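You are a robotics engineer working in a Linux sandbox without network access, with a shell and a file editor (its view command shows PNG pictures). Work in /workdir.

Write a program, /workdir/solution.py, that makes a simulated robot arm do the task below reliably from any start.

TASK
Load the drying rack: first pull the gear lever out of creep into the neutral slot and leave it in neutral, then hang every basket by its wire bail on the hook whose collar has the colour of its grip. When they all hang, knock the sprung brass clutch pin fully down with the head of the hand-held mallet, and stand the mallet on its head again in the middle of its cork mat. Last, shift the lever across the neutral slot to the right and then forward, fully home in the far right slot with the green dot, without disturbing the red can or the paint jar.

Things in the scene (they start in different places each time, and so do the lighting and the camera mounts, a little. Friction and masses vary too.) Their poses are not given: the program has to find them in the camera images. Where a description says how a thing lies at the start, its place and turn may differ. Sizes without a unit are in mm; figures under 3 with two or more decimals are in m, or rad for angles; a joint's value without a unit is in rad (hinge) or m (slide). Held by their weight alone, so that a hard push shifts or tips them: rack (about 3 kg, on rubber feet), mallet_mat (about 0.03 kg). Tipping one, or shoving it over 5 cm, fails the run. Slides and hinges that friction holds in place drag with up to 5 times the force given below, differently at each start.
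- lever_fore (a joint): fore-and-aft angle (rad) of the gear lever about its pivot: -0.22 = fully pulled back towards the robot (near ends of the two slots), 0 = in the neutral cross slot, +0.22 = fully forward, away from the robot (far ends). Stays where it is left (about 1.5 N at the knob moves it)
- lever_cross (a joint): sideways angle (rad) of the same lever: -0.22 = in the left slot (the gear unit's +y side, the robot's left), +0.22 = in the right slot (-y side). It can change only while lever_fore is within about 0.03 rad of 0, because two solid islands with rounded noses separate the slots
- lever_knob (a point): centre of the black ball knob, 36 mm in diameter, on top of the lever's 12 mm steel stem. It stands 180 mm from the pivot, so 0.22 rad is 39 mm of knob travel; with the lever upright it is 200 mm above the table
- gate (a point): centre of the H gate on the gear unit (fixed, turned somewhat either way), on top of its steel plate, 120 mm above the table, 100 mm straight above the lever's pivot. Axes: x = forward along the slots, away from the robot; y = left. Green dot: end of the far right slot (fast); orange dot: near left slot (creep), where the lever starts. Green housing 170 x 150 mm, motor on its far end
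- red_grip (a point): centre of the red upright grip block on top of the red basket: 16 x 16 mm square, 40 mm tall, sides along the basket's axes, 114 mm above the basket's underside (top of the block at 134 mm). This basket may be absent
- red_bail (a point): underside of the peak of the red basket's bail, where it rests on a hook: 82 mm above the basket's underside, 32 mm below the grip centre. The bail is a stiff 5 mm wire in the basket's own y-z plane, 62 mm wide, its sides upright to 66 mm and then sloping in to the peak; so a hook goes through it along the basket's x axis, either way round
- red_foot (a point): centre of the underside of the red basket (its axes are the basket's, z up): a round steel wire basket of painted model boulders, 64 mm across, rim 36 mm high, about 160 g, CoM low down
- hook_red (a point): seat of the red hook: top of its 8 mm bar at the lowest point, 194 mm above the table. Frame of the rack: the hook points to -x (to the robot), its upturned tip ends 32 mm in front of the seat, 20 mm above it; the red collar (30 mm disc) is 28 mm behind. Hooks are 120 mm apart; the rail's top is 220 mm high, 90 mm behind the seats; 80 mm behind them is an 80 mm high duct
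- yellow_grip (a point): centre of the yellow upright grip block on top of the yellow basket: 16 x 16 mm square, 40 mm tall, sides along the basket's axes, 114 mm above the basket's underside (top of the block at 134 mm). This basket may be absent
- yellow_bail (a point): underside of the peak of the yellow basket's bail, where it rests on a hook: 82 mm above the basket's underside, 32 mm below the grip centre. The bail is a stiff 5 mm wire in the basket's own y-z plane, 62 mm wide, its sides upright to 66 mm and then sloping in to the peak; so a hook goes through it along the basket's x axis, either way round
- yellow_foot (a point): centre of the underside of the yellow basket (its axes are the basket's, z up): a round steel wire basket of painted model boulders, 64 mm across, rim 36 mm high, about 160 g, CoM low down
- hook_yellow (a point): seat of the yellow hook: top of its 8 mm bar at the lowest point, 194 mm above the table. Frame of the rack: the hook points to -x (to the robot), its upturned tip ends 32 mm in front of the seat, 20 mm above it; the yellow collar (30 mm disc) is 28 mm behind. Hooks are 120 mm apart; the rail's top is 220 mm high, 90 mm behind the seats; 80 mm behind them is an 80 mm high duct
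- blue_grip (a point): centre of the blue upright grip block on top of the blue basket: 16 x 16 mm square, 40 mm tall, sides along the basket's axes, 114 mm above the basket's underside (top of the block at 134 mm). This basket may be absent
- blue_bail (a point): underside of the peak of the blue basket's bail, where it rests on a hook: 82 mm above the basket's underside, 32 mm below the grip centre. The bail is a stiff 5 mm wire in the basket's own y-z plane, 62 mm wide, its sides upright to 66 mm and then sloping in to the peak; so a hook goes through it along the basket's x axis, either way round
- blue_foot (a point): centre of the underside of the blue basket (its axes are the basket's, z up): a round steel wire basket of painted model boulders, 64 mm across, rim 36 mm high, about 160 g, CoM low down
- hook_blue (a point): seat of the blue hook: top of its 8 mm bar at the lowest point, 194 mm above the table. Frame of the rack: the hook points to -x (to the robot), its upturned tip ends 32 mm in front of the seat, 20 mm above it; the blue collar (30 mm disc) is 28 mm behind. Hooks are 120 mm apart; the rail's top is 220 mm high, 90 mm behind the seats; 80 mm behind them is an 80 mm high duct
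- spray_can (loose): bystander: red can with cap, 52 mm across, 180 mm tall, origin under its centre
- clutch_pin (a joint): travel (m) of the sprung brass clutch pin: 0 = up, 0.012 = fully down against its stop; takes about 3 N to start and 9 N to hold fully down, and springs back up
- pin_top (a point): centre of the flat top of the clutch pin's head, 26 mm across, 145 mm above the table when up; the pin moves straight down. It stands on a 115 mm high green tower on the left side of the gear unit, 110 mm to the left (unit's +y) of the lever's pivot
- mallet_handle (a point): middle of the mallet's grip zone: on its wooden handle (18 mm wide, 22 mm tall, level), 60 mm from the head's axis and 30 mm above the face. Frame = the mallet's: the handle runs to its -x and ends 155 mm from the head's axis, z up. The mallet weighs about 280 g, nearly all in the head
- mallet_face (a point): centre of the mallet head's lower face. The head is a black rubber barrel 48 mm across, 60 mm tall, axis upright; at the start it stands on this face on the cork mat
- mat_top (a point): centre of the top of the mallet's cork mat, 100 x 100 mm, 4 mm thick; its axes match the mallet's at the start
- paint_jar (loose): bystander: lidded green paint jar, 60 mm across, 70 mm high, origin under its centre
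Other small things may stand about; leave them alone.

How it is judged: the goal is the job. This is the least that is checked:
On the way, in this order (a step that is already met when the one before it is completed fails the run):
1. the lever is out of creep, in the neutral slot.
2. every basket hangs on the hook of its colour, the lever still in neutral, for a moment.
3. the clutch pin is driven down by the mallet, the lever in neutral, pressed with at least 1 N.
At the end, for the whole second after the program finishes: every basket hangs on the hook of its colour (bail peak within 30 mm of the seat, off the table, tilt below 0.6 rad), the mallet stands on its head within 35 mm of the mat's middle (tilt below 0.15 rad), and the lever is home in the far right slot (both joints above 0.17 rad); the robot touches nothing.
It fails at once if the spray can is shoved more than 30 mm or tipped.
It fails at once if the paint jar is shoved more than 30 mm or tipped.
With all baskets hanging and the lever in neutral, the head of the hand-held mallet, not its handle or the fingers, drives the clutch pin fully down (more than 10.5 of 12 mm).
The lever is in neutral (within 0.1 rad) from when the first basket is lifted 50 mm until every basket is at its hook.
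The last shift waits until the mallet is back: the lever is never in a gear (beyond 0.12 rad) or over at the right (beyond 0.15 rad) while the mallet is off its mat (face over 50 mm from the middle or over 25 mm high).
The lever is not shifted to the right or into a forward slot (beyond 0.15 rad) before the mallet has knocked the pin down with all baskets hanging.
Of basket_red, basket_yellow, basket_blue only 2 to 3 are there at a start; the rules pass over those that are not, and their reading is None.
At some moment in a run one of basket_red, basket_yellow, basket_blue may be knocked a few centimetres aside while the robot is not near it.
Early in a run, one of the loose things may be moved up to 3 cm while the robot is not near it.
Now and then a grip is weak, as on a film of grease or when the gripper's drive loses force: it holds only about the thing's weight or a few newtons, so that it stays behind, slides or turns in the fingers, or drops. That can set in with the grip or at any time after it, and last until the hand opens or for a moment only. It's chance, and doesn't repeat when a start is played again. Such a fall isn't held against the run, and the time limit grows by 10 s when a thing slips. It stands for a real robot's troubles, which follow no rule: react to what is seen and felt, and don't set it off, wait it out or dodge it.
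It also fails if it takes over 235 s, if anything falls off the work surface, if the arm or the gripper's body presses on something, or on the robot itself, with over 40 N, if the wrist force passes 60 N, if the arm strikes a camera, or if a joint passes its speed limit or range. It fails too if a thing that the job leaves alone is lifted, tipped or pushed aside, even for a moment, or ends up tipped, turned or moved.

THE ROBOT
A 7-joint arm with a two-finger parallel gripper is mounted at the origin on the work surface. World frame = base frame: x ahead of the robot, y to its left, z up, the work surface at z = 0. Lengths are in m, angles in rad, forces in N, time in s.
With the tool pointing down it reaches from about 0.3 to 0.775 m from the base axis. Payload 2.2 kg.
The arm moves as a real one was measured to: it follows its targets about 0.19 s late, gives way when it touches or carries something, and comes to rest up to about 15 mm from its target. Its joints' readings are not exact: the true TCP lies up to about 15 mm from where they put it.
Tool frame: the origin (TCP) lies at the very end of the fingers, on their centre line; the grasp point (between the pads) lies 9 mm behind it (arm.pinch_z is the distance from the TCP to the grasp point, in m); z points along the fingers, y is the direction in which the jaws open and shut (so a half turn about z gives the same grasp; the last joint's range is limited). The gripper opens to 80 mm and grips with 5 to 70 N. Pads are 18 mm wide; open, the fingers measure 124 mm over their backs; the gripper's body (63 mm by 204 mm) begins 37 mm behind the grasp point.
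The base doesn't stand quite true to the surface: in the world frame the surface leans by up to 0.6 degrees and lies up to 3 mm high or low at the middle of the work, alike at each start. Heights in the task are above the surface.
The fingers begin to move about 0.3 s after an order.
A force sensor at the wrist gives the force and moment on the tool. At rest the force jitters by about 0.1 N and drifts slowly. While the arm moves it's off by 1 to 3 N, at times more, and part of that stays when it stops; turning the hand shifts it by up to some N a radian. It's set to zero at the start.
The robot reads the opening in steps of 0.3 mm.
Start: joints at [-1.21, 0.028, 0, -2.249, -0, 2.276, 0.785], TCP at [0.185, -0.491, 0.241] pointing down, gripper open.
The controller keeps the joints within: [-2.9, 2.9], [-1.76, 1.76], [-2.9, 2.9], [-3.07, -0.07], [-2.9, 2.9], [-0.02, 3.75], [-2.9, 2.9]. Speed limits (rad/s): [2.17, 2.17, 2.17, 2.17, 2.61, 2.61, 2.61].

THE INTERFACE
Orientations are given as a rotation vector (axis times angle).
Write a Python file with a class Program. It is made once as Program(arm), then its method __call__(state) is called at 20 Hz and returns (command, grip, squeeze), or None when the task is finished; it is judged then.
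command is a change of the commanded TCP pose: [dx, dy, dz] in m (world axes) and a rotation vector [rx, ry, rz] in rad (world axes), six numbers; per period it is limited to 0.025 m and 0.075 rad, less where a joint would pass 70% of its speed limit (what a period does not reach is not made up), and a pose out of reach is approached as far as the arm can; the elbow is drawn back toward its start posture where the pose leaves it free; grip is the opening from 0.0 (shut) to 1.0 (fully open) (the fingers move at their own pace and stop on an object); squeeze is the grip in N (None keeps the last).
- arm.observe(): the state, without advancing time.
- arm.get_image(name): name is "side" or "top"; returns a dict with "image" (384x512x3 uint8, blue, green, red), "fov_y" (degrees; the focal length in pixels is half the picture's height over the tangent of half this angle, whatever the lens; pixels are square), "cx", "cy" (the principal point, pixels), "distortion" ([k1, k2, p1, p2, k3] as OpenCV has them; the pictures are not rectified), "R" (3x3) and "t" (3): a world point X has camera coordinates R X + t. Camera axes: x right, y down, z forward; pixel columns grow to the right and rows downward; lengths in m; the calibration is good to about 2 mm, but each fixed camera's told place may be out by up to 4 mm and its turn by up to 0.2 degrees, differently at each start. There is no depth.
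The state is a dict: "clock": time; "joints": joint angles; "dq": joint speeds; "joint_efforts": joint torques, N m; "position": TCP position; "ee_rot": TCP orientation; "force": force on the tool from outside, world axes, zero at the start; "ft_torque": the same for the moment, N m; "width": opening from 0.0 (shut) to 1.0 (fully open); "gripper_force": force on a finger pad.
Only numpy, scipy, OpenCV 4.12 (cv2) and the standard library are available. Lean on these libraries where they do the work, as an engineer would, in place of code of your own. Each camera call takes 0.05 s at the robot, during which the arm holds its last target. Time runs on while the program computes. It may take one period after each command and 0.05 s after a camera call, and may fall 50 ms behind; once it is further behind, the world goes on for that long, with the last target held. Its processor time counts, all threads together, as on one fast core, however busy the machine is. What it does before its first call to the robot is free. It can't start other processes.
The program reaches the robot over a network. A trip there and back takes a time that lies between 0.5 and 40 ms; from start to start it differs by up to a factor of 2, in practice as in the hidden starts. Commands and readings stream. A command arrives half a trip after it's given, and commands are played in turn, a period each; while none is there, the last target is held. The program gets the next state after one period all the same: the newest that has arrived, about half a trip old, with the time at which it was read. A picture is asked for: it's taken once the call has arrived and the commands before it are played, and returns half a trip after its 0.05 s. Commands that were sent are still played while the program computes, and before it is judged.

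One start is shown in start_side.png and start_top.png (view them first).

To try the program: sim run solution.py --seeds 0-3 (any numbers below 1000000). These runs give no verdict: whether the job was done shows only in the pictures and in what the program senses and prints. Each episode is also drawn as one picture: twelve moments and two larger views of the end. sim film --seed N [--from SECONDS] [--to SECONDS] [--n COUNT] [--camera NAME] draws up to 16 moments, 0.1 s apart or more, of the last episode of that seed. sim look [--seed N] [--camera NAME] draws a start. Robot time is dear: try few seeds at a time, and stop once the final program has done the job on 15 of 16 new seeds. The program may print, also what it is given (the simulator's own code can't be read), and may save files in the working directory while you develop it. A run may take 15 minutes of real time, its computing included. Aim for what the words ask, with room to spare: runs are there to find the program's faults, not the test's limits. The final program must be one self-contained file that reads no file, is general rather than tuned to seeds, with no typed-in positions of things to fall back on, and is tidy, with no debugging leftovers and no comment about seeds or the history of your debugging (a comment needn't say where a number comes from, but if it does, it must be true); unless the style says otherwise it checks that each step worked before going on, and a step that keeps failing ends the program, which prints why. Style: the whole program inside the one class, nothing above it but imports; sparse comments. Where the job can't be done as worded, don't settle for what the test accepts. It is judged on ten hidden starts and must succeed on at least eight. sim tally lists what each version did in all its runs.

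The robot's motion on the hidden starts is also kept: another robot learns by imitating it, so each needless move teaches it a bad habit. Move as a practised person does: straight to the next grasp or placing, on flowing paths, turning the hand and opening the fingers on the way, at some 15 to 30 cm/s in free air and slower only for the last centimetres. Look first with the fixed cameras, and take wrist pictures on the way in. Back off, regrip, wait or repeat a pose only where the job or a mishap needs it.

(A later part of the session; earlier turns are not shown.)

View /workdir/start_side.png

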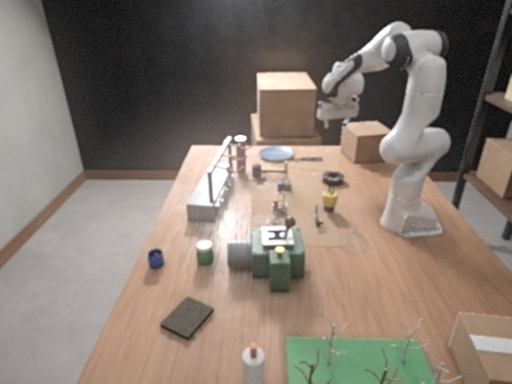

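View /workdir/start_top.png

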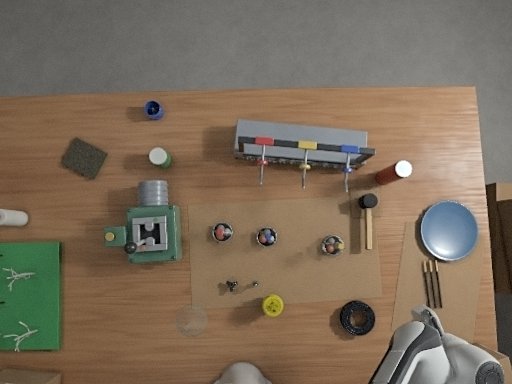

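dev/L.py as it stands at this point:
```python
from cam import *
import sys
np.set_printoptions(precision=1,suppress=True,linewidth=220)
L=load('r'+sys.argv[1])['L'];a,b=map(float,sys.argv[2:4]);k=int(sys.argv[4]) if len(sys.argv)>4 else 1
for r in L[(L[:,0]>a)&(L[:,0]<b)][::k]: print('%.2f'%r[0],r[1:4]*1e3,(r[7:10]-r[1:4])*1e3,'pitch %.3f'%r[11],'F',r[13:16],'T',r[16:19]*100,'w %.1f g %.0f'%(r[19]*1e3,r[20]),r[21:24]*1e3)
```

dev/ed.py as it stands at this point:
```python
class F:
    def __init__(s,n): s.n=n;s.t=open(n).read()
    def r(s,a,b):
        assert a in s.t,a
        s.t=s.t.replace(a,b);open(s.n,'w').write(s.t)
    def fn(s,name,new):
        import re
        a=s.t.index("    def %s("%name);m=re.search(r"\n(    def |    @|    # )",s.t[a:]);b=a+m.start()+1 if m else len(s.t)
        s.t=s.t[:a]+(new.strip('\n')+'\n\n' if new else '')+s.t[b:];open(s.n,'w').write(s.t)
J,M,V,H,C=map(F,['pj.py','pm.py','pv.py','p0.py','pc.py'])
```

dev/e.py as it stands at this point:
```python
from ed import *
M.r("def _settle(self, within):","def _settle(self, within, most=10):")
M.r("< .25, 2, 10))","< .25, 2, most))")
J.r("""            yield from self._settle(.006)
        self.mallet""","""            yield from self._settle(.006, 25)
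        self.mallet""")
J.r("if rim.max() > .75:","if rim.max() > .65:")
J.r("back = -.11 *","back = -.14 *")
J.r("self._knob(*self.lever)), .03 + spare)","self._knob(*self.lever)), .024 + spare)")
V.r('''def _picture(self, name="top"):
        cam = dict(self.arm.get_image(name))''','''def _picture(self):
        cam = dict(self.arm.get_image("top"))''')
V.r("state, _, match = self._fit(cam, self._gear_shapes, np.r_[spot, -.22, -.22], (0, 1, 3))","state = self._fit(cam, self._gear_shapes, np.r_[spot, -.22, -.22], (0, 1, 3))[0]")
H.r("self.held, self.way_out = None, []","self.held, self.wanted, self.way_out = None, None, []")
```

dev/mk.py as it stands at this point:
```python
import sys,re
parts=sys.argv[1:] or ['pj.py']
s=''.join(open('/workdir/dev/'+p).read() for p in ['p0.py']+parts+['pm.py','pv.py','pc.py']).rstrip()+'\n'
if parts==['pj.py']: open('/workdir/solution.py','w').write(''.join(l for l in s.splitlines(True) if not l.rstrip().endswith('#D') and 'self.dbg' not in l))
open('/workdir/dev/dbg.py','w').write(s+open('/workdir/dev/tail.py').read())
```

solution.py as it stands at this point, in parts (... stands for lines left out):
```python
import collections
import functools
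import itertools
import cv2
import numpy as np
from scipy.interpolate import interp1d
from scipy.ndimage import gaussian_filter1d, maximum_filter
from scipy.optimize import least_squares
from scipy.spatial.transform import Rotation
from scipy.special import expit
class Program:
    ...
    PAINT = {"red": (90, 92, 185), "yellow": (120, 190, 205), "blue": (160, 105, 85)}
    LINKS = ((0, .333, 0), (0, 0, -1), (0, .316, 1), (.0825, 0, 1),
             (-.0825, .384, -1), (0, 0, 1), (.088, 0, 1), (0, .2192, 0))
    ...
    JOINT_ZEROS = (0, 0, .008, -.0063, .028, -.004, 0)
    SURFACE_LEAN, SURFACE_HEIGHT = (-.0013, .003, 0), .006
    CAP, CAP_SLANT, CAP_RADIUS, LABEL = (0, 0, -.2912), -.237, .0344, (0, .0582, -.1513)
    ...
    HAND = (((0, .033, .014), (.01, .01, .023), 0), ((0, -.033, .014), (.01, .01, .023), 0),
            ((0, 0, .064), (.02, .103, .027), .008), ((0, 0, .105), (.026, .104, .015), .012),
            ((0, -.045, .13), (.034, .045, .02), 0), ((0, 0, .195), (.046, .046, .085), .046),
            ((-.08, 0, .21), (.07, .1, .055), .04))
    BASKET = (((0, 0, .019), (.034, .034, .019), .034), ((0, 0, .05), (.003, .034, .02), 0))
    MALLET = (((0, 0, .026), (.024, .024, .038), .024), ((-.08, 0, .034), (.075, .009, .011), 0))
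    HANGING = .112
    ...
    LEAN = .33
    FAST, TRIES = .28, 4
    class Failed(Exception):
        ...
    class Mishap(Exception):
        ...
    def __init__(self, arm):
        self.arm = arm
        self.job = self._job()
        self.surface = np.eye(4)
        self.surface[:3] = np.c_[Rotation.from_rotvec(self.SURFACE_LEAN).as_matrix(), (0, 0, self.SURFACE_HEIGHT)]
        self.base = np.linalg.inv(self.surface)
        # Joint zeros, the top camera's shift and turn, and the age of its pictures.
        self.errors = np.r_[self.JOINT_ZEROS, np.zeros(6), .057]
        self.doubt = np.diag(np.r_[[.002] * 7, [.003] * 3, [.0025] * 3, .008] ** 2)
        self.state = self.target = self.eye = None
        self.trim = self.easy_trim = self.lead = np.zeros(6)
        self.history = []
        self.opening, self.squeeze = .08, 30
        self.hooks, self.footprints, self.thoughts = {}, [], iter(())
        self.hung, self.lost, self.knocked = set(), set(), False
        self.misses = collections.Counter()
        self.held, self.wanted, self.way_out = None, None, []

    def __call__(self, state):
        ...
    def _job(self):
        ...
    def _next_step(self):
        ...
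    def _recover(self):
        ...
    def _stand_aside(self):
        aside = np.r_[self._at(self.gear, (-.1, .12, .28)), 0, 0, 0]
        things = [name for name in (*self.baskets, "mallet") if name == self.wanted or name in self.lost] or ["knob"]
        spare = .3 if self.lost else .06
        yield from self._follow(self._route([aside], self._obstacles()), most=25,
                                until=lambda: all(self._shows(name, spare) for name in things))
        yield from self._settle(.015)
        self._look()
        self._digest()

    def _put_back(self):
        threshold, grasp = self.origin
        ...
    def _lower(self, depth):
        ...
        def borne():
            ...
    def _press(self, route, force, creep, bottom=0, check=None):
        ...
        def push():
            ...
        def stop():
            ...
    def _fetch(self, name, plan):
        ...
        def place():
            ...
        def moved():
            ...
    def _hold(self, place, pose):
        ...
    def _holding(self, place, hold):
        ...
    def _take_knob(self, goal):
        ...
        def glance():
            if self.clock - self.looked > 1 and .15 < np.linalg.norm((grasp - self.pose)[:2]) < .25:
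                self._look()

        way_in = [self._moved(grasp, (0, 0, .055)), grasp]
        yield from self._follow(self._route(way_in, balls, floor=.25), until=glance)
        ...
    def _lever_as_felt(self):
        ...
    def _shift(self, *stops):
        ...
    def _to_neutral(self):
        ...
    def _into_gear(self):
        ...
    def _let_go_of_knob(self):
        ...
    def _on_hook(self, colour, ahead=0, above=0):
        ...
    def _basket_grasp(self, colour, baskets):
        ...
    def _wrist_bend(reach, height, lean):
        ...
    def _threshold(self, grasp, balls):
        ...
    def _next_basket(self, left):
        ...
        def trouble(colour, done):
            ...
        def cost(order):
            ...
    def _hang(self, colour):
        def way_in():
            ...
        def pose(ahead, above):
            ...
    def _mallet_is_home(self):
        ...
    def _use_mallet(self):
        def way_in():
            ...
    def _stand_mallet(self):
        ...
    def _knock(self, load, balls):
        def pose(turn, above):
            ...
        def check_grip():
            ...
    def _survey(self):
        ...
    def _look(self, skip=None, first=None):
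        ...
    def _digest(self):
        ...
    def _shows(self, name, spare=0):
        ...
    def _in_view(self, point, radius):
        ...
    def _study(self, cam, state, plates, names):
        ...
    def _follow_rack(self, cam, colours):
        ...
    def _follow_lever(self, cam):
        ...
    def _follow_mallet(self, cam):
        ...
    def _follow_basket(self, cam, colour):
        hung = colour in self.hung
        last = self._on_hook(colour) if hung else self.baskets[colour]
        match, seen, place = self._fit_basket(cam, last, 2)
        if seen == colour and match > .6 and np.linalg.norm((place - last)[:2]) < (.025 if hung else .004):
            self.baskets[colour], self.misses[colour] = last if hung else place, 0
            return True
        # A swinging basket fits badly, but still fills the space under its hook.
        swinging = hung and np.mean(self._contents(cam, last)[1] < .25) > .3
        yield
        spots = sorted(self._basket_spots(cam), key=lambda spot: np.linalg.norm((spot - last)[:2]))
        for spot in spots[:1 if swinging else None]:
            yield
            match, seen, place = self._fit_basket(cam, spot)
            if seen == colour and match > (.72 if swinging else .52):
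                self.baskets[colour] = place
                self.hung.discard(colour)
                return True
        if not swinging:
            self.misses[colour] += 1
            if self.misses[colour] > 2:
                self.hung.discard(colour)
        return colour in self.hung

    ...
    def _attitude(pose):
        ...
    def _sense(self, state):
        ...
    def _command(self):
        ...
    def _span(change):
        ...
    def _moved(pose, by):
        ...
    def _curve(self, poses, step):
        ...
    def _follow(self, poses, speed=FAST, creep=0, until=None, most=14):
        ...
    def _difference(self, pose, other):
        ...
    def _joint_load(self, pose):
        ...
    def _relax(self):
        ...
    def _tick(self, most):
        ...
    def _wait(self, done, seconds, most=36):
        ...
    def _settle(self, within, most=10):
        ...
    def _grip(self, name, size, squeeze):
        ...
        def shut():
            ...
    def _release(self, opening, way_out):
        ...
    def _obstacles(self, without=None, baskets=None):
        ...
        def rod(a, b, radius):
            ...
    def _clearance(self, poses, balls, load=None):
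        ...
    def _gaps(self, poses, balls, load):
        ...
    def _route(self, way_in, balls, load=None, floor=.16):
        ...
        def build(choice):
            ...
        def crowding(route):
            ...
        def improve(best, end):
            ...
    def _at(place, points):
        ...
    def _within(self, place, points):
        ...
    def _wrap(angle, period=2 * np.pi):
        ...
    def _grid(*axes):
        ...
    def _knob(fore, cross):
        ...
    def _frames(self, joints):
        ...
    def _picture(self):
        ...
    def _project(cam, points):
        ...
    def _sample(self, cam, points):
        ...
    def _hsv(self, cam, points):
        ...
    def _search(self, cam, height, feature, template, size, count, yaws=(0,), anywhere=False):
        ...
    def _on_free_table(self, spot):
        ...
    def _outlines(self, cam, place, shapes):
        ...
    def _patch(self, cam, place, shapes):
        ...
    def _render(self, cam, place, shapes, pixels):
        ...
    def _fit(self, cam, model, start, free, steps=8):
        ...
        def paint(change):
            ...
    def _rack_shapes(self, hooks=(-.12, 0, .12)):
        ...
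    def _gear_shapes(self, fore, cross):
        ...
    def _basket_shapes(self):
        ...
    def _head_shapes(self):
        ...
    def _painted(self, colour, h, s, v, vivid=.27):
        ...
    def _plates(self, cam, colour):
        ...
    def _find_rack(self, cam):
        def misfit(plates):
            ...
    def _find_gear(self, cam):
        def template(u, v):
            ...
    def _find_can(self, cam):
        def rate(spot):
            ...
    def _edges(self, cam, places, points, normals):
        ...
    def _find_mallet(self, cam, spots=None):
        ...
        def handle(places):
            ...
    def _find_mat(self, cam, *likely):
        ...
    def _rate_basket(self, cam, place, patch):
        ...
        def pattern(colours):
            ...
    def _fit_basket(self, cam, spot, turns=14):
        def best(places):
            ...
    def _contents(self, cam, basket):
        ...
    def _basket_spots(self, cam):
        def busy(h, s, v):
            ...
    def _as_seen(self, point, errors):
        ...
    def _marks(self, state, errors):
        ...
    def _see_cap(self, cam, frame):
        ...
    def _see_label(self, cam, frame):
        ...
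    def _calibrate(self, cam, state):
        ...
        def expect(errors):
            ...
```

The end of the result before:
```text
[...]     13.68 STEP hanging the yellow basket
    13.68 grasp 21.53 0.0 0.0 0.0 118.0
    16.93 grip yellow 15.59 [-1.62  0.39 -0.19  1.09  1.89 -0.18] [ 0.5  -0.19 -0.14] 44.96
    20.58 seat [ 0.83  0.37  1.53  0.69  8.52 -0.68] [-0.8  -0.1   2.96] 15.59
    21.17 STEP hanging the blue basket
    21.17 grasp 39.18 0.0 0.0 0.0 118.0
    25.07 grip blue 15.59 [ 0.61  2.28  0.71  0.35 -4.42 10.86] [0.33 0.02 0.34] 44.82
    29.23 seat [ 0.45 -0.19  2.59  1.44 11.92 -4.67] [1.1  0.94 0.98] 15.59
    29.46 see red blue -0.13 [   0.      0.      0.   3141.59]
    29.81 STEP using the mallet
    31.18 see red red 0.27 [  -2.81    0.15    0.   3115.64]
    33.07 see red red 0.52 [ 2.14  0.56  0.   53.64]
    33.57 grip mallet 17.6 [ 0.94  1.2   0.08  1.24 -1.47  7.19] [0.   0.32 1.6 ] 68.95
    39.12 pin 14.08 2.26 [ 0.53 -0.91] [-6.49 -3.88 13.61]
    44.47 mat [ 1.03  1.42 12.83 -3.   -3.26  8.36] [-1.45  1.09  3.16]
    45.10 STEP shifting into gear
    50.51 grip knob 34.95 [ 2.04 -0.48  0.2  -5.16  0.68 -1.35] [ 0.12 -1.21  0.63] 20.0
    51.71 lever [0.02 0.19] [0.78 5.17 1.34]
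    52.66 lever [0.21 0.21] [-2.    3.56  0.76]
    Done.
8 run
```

```bash
cd /workdir; ls -t pics | head -8; sim film --seed 115 --from 38.5 --to 56 --n 6 --camera top; cd dev; python3 L.py 115 33.4 39.6 3
```

```text
film_97_115.png
film_97_114.png
film_97_113.png
film_97_112.png
film_97_111.png
film_97_110.png
film_97_109.png
film_97_108.png
picture: /workdir/pics/part_2_115.png
33.42 [ 464.9 -468.3   33. ] [1.2 1.3 0.7] pitch -0.001 F [ 0.3 -0.1 -0. ] T [ 2.5 -1.4 -0.9] w 24.4 g 0 [ 2.6 -2.4 -2.6]
33.57 [ 464.9 -468.3   34.4] [ 0.9  1.2 -1.3] pitch -0.001 F [-0.2  0.5  1.9] T [19.9  8.1  3.5] w 17.6 g 69 [ 2.3 -2.8 -2.6]
33.72 [ 464.9 -468.3   49.1] [  0.9   1.2 -16. ] pitch -0.002 F [-0.1  0.8  2. ] T [23.8 11.1  4.9] w 17.6 g 69 [ 2.1 -3.1 -2.7]
33.87 [ 464.9 -468.3   82.1] [  1.3   0.8 -48.6] pitch -0.003 F [ 0.4 -0.1 -3.1] T [ 4.4 11.4 -0.2] w 17.6 g 69 [ 1.7 -3.4 -2.3]
34.02 [ 464.9 -468.3  122.6] [  3.2  -1.9 -81.2] pitch -0.011 F [-0.2  0.4 -4.1] T [ 4.  14.7  0.5] w 17.6 g 69 [ 1.3 -3.3 -0.9]
34.17 [ 464.6 -465.3  151.3] [  6.7  -8.2 -80.2] pitch -0.018 F [ 0.1 -0.3 -3.7] T [ 4.  14.3  0. ] w 17.6 g 69 [ 0.9 -3.   0.2]
34.32 [ 463.7 -455.9  172.9] [  9.8 -18.4 -57. ] pitch -0.021 F [ 0.5 -0.1 -2.6] T [ 4.4 10.2 -0.5] w 17.6 g 69 [ 0.2 -2.5  0.8]
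34.47 [ 462.2 -440.5  189.7] [ 11.4 -31.5 -36.7] pitch -0.025 F [ 0.8 -0.7 -1.1] T [-3.4 11.4 -0.6] w 17.6 g 69 [-0.8 -1.6  0.7]
34.62 [ 460.2 -420.2  201.8] [ 11.  -42.4 -28.1] pitch -0.023 F [ 0.6 -0.9 -1.8] T [-1.5 13.4 -1.4] w 17.6 g 69 [-2.  -0.5  0.4]
34.77 [ 457.7 -394.4  210.2] [ 10.8 -51.4 -25.6] pitch -0.016 F [ 0.4 -1.1 -2.2] T [-1.9 15.1 -1.2] w 17.6 g 69 [-3.   0.5  0.7]
34.92 [ 454.3 -358.9  215.9] [ 12.5 -63.9 -22.8] pitch -0.009 F [ 0.8 -0.4 -2.8] T [-0.4 11.5 -0.6] w 17.6 g 69 [-3.9  1.1  1.7]
35.07 [ 450.3 -317.5  222. ] [ 14.3 -76.4 -20. ] pitch -0.002 F [ 0.2 -1.4 -2.7] T [-7.   9.6 -0.7] w 17.6 g 69 [-4.7  1.3  2.6]
35.22 [ 446.2 -276.1  228. ] [ 14.8 -80.3 -17.9] pitch 0.009 F [-0.3 -1.6 -3.3] T [-3.8  6.9 -0.9] w 17.6 g 69 [-5.3  1.3  3.2]
35.37 [ 442.2 -234.7  234. ] [ 14.4 -78.3 -16.2] pitch 0.019 F [ 0.8 -0.7 -2.7] T [ 0.   6.  -0.4] w 17.6 g 69 [-5.7  1.   3.5]
35.52 [ 438.2 -193.3  240. ] [ 13.2 -75.9 -15.2] pitch 0.026 F [ 1.  -0.1 -2.6] T [ 0.9  4.3 -1. ] w 17.6 g 69 [-6.1  0.6  3.7]
35.67 [ 434.2 -151.9  246.1] [ 11.5 -75.3 -14.8] pitch 0.029 F [-0.2  0.1 -2.6] T [ 1.6  3.3 -0.2] w 17.6 g 69 [-6.3  0.1  3.9]
35.82 [ 430.2 -110.5  252.1] [ 10.1 -76.1 -14.7] pitch 0.030 F [ 0.1 -0.2 -2.9] T [3.6 5.9 0.2] w 17.6 g 69 [-6.5 -0.3  4.1]
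35.97 [426.1 -69.2 258.1] [  9.6 -77.3 -14.7] pitch 0.025 F [ 0.7  0.3 -2.9] T [ 3.8  6.2 -0. ] w 17.6 g 69 [-6.6 -0.7  4.3]
36.12 [422.1 -27.8 264.1] [ 10.1 -77.4 -14.9] pitch 0.015 F [ 0.9 -1.  -2.1] T [ 6.2  5.9 -1. ] w 17.6 g 69 [-6.7 -1.1  4.5]
36.27 [418.1  13.6 270.1] [ 10.7 -77.3 -15.1] pitch 0.003 F [ 0.8 -0.1 -2.6] T [ 7.1  7.5 -1. ] w 17.6 g 69 [-6.9 -1.5  4.6]
36.42 [414.1  55.  276.2] [  9.7 -77.  -14.8] pitch 0.001 F [ 0.2  0.2 -2.5] T [ 7.7  8.7 -1. ] w 17.6 g 69 [-7.  -1.8  4.8]
36.57 [410.1  96.4 282.2] [  8.6 -76.9 -13.9] pitch -0.001 F [ 0.2  0.1 -3.4] T [ 7.8 10.2  0.2] w 17.6 g 69 [-7.1 -2.2  5. ]
36.72 [406.  137.8 288.2] [  6.5 -77.4 -14.3] pitch -0.005 F [ 0.9  0.6 -2.7] T [8.4 8.7 0.2] w 17.6 g 69 [-7.1 -2.6  5.1]
36.87 [402.  179.2 294.2] [  3.2 -78.8 -15.9] pitch -0.008 F [ 0.5  0.1 -3.5] T [ 8.3 14.2 -1.3] w 17.6 g 69 [-6.8 -2.9  5.3]
37.02 [398.  220.5 300.3] [  0.9 -80.6 -14.9] pitch -0.014 F [ 0.9 -0.5 -3.4] T [ 8.4 12.8 -0.4] w 17.6 g 69 [-6.4 -3.1  5.6]
37.17 [394.  261.9 306.3] [ -1.1 -82.5 -11.4] pitch -0.024 F [ 0.6  2.3 -2.1] T [44.  -8.1 -4.6] w 17.6 g 52 [-5.8 -3.1  5.6]
37.32 [390.4 299.1 309.5] [ -3.1 -78.5  -6.5] pitch -0.027 F [-0.5  1.2 -2.3] T [ 5.8 15.9 -0.1] w 17.6 g 70 [-5.1 -3.1  5.4]
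37.47 [387.7 326.3 306.1] [ -5.7 -64.2   2.9] pitch -0.021 F [-0.2  0.1 -2.3] T [10.7 16.2 -0.4] w 17.6 g 70 [-4.3 -3.2  5.2]
37.62 [385.9 345.  296.1] [ -7.1 -47.7  15.1] pitch -0.016 F [ 0.5  0.8 -1.6] T [13.4 15.3 -0.1] w 17.6 g 70 [-3.3 -3.2  5. ]
37.77 [385.  354.9 277.9] [ -7.8 -33.2  28.8] pitch -0.008 F [ 0.4  0.4 -1.8] T [12.8 11.4  0.4] w 17.6 g 70 [-1.9 -2.9  4.8]
37.92 [384.8 356.1 250.9] [ -8.6 -19.1  44.2] pitch 0.006 F [-0.2  0.2 -2.4] T [ 8.5 12.3 -1.7] w 17.6 g 70 [-0.3 -2.   4.7]
38.07 [384.8 356.1 217.2] [-5.9 -9.8 59.3] pitch 0.009 F [-0.3 -0.6 -2.5] T [ 8.  12.2 -1.4] w 17.6 g 70 [ 0.9 -0.8  4.7]
38.22 [384.8 356.1 197.7] [ 0.1 -5.2 51.9] pitch 0.006 F [ 0.8  0.1 -2.7] T [10.4  1.2 -1.2] w 17.6 g 70 [ 1.2 -0.2  4.7]
38.37 [384.8 356.1 186.9] [ 2.  -4.5 30.9] pitch 0.012 F [ 0.6 -0.6 -3.5] T [ 6.   4.5 -0.7] w 17.6 g 70 [1.  0.3 4.8]
38.52 [384.8 356.1 177.8] [ 1.1 -4.1 17.6] pitch 0.020 F [ 0.4 -0.7 -4.1] T [ 4.9  5.8 -1.2] w 17.6 g 70 [0.7 1.1 5.4]
38.67 [384.8 356.1 168.8] [ 0.9 -2.7 17.1] pitch 0.016 F [-0.7 -1.3  0.7] T [-27.1  12.6  -8.9] w 17.6 g 70 [0.5 1.9 6. ]
38.82 [384.8 356.1 159.8] [ 1.5 -1.4 24.2] pitch 0.002 F [-0.8 -1.1  1.6] T [-34.    9.   -9.9] w 17.6 g 70 [0.2 2.4 5. ]
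38.97 [384.8 356.1 150.8] [ 1.1 -1.2 28.4] pitch -0.009 F [-1.3 -2.1  4. ] T [-42.6  10.6 -12.2] w 17.6 g 70 [-0.2  2.6  2.6]
39.12 [384.8 356.1 173.2] [ 0.5 -0.9 -1.4] pitch -0.013 F [-9.5 -4.9 19.1] T [-126.1  103.2  -36.3] w 17.6 g 70 [-0.4  2.9  0.8]
39.27 [384.8 356.1 187.9] [  0.6  -0.1 -16.6] pitch -0.021 F [-5.4 -5.3 14.8] T [-142.    27.   -35.4] w 17.6 g 70 [-0.6  3.   1.4]
39.42 [384.8 356.1 220.9] [  2.1   0.4 -44.3] pitch -0.023 F [-1.9 -2.4  3.3] T [-54.2  12.1 -15.7] w 17.6 g 70 [-1.1  3.   1.4]
39.57 [384.8 356.1 260.1] [  2.7   0.3 -70. ] pitch -0.009 F [-0.  -0.1 -3.9] T [ 1.8 10.8 -0.9] w 17.6 g 70 [-1.6  2.9  1.2]
```

View /workdir/pics/film_97_115.png

View /workdir/pics/film_97_112.png

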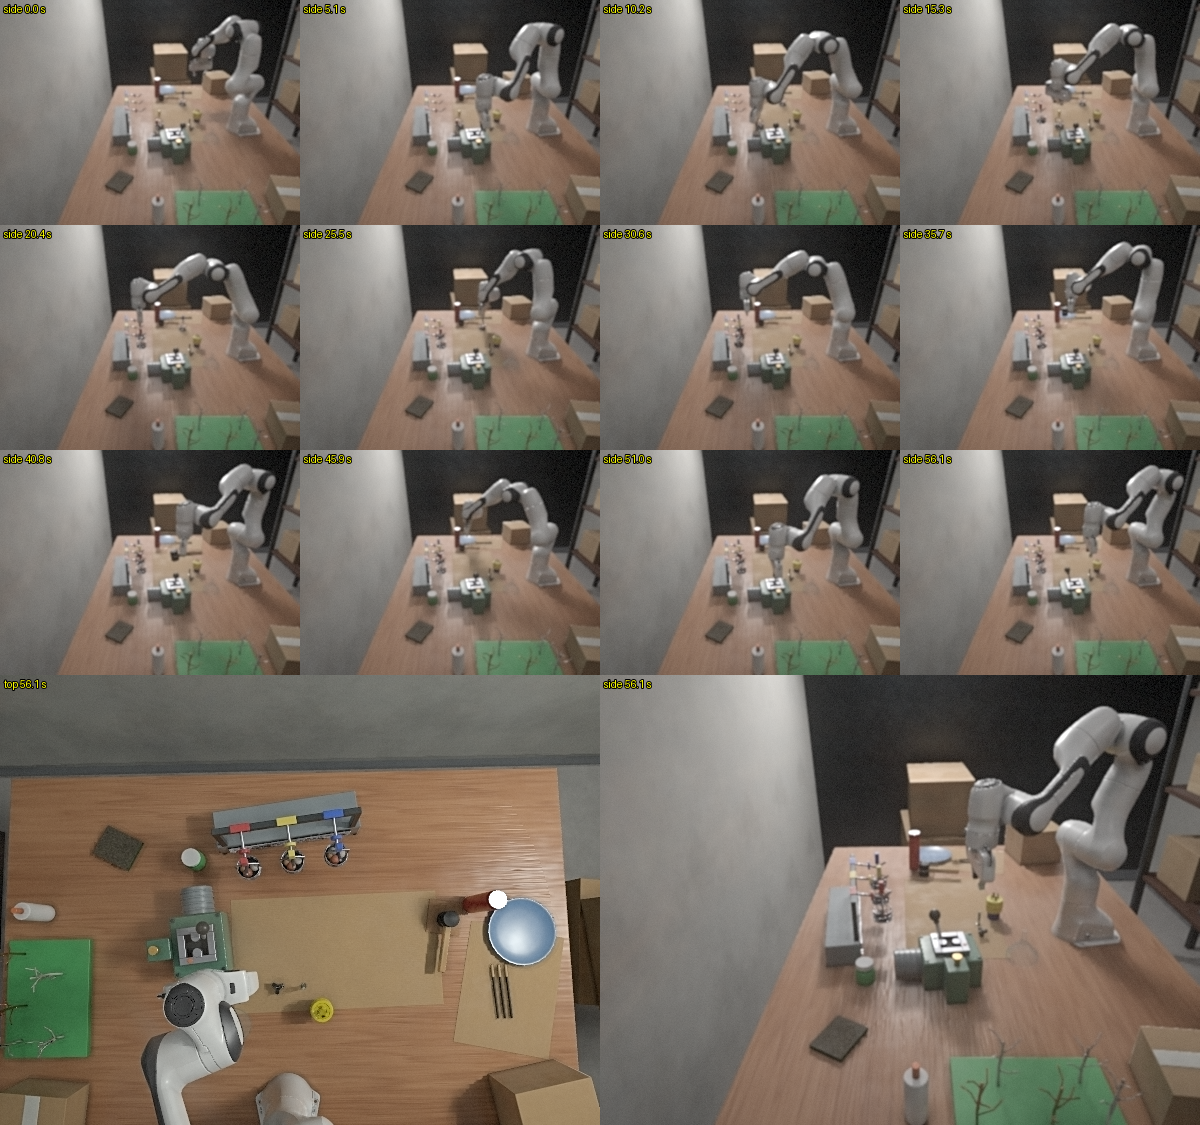

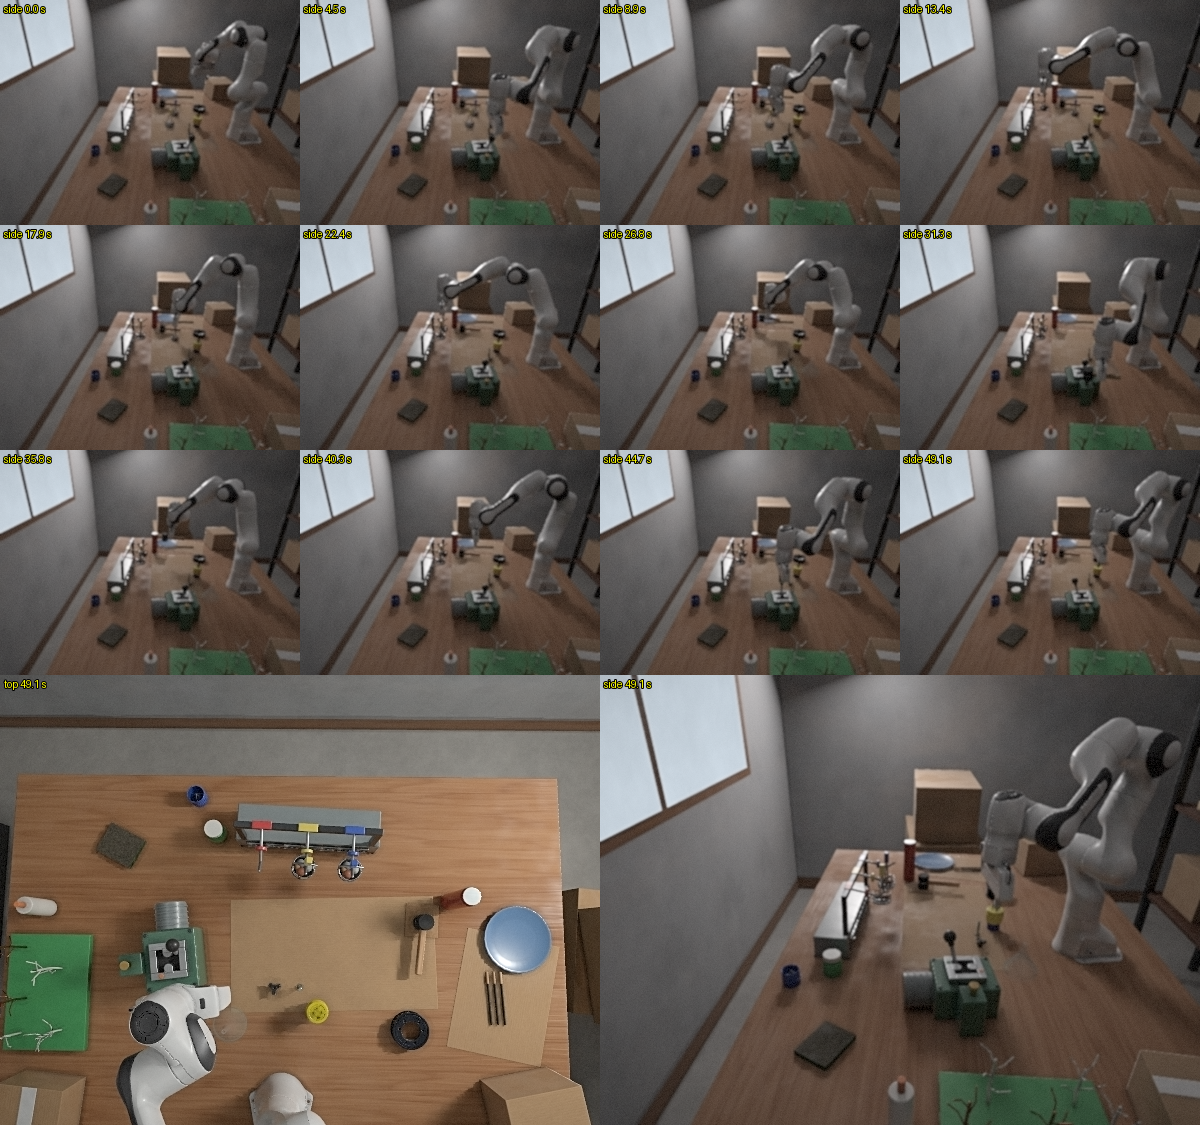

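```bash
cd /workdir; sim film --seed 112 --from 47.6 --to 49.1 --n 16 --camera top; sim film --seed 112 --from 42 --to 46.5 --n 16 --camera top;  cd dev; grep -E "see yellow" o.txt | sed -n 1,200p | awk '$1>36' | head -40; python3 - <<'E'
import cv2,glob,numpy as np,os
fs=sorted(glob.glob('/workdir/pics/part_*_112.png'),key=os.path.getmtime)[-2:]
rows=[]
for f in fs[::-1]:
    im=cv2.imread(f);h,w=im.shape[0]//4,im.shape[1]//4;print(im.shape)
    t=[cv2.resize(im[r*h+int(.27*h):r*h+int(.53*h),c*w+int(.42*w):c*w+int(.62*w)],(190,190),interpolation=cv2.INTER_CUBIC) for r in range(4) for c in range(4)]
    rows+=[np.hstack(t[:8]),np.hstack(t[8:])]
cv2.imwrite('/workdir/pics/x.png',np.vstack(rows))
E
```

View /workdir/pics/x.png

```text
picture: /workdir/pics/part_3_112.png
picture: /workdir/pics/part_4_112.png
    37.75 see yellow yellow 0.76 [1.65 0.06 0.   4.15]
    39.33 see yellow yellow 0.75 [1.63 0.04 0.   4.39]
    42.36 see yellow yellow 0.75 [ 1.62 -0.01  0.    6.35]
    44.01 see yellow yellow 0.76 [1.6  0.04 0.   5.79]
    44.97 see yellow yellow 0.79 [ 1.13 -0.43  0.   16.07]
    48.73 see yellow yellow 0.79 [ 1.32 -0.6   0.    4.33]
    50.35 see yellow yellow 0.79 [ 1.28 -0.57  0.    5.33]
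    53.42 see yellow yellow 0.79 [ 1.34 -0.63  0.    1.81]
    55.08 see yellow yellow 0.78 [ 1.23 -0.55  0.   -0.76]
    39.47 see yellow yellow 0.78 [  1.24   0.29   0.   -26.82]
    43.74 see yellow yellow 0.78 [  1.27   0.2    0.   -27.44]
    45.23 see yellow yellow 0.79 [  1.31   0.18   0.   -26.51]
    48.36 see yellow yellow 0.79 [  1.25   0.25   0.   -22.23]
    50.01 see yellow yellow 0.79 [  1.22   0.25   0.   -28.59]
    44.30 see yellow yellow 0.75 [ 1.58  0.44  0.   13.01]
    47.67 see yellow yellow 0.73 [ 1.42  0.46  0.   19.73]
    49.31 see yellow yellow 0.74 [1.38 0.41 0.   5.34]
    52.33 see yellow yellow 0.74 [1.34 0.47 0.   8.1 ]
    53.93 see yellow yellow 0.74 [ 1.6   0.45  0.   14.52]
    37.55 see yellow yellow 0.74 [1.37 0.57 0.   2.68]
    41.38 see yellow yellow 0.73 [1.37 0.63 0.   1.17]
    42.88 see yellow yellow 0.73 [1.37 0.59 0.   1.56]
    45.81 see yellow yellow 0.13 [0. 0. 0. 0.]
    47.61 see yellow yellow 0.19 [   0.      0.      0.   3141.59]
    37.19 see yellow yellow 0.72 [  0.87  -0.05   0.   -22.18]
    40.72 see yellow yellow 0.74 [  0.96   0.21   0.   -24.87]
    42.24 see yellow yellow 0.74 [  0.98   0.08   0.   -26.46]
    45.27 see yellow yellow 0.75 [  0.94   0.16   0.   -23.05]
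    46.92 see yellow yellow 0.74 [  0.93   0.17   0.   -24.08]
    44.80 see yellow yellow 0.79 [  1.3    0.08   0.   -18.34]
    48.52 see yellow yellow 0.78 [  1.35   0.1    0.   -13.07]
    50.06 see yellow yellow 0.79 [  1.34   0.06   0.   -22.81]
    52.99 see yellow yellow 0.78 [  1.26   0.09   0.   -14.69]
    54.59 see yellow yellow 0.78 [  1.35   0.12   0.   -13.98]
(900, 1200, 3)
(900, 1200, 3)
```

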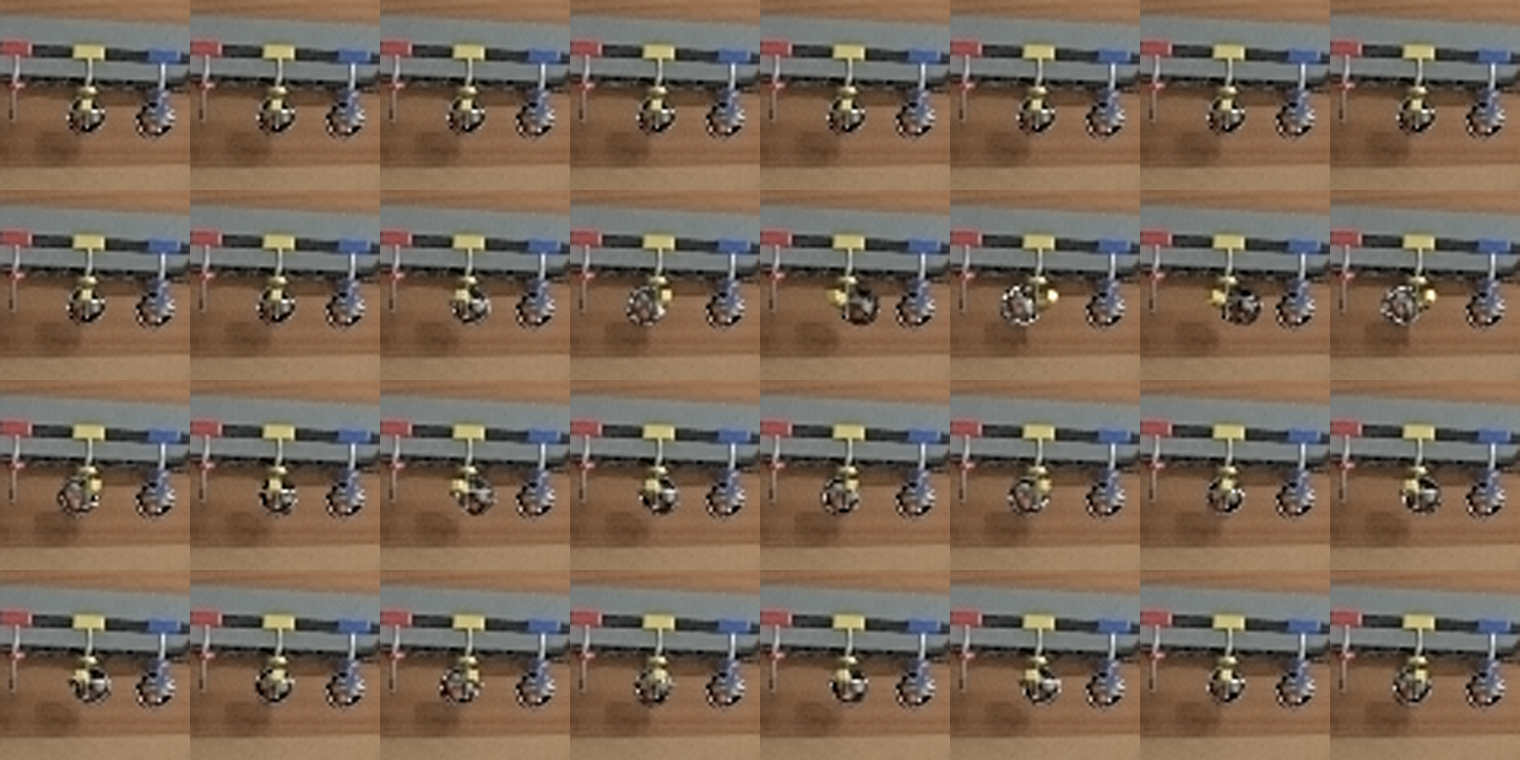

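```bash
cd /workdir/dev && export OMP_NUM_THREADS=1 && cat > e.py <<'E'
from ed import *
H.r("        self.misses = collections.Counter()\n","        self.misses, self.swinging_since = collections.Counter(), {}\n")
J.r("""last if hung else place, 0
            return True
""","""last if hung else place, 0
            self.swinging_since.pop(colour, None)
            return True
""")
J.r("""        if not swinging:
            self.misses""","""        if swinging:
            self.swinging_since.setdefault(colour, self.clock)
        else:
            self.misses""")
J.r("""        self._look()
        self._digest()

    def _let_go_of_knob""","""        self._look()
        self._digest()
        yield from self._wait(lambda: all(self.clock - since > 2.5 for since in self.swinging_since.values()), 3)

    def _let_go_of_knob""")
E
python3 e.py; python3 mk.py; cd ..; awk 'length>120{print FILENAME": "FNR": "length}' solution.py; grep -nE "log\(|dbg|#D|seed|open\(|pickle" solution.py; grep -n "#" solution.py; python3 - <<'E'
import re,ast
s=open('/workdir/solution.py').read();t=ast.parse(s)
print([type(n).__name__ for n in t.body])
for n in re.findall(r"    def (_\w+)",s):
    if len(re.findall(r"\b"+n+r"\b",s))<2: print('unused',n)
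for n in set(re.findall(r"self\.(\w+)",s)):
    if len(re.findall(r"\b"+n+r"\b",s))<2: print('once',n)
for f in ast.walk(t):
    if isinstance(f,ast.FunctionDef):
        ld={n.id for n in ast.walk(f) if isinstance(n,ast.Name) and isinstance(n.ctx,ast.Load)}
        st={n.id for n in ast.walk(f) if isinstance(n,ast.Name) and isinstance(n.ctx,ast.Store)}|{a.arg for a in f.args.args}
        u=st-ld-{'_'}
        if u: print(f.name,u)
E
md5sum solution.py
```

```text
519:        rim = np.clip(np.log((outer + 5) / (inner + 5)) / .35, -1, 1).mean(1)
1087:            contrast = cv2.morphologyEx(np.log(v + .1), cv2.MORPH_GRADIENT, np.ones((3, 3)))
23:    # Measured on this arm: joint zeros, the surface's lean and height under the base, marks on the wrist.
27:    # Upright prisms about the grasp point: centre, half sizes, corner radius.
35:    # Leaning back further than this, the wrist is close to singular except near the table.
51:        # Joint zeros, the top camera's shift and turn, and the age of its pictures.
75:    # The job
217:    # Lever
277:    # Baskets
366:    # Mallet
402:            # It has drooped in the fingers: use them as a hinge and rock it back on the head's front edge.
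433:    # Keeping track of the scene
544:        # A swinging basket fits badly, but still fills the space under its hook.
563:    # Moving
713:    # Keeping clear
797:    # Geometry
828:    # Pictures
928:    # Finding things
1093:    # Calibrating the joints against the top camera
['Import', 'Import', 'Import', 'Import', 'Import', 'ImportFrom', 'ImportFrom', 'ImportFrom', 'ImportFrom', 'ImportFrom', 'ClassDef']
unused __init__
unused __call__
_head_shapes {'self'}
879b7b06a30d53685f5adfbdbbb0e8b1  solution.py
```

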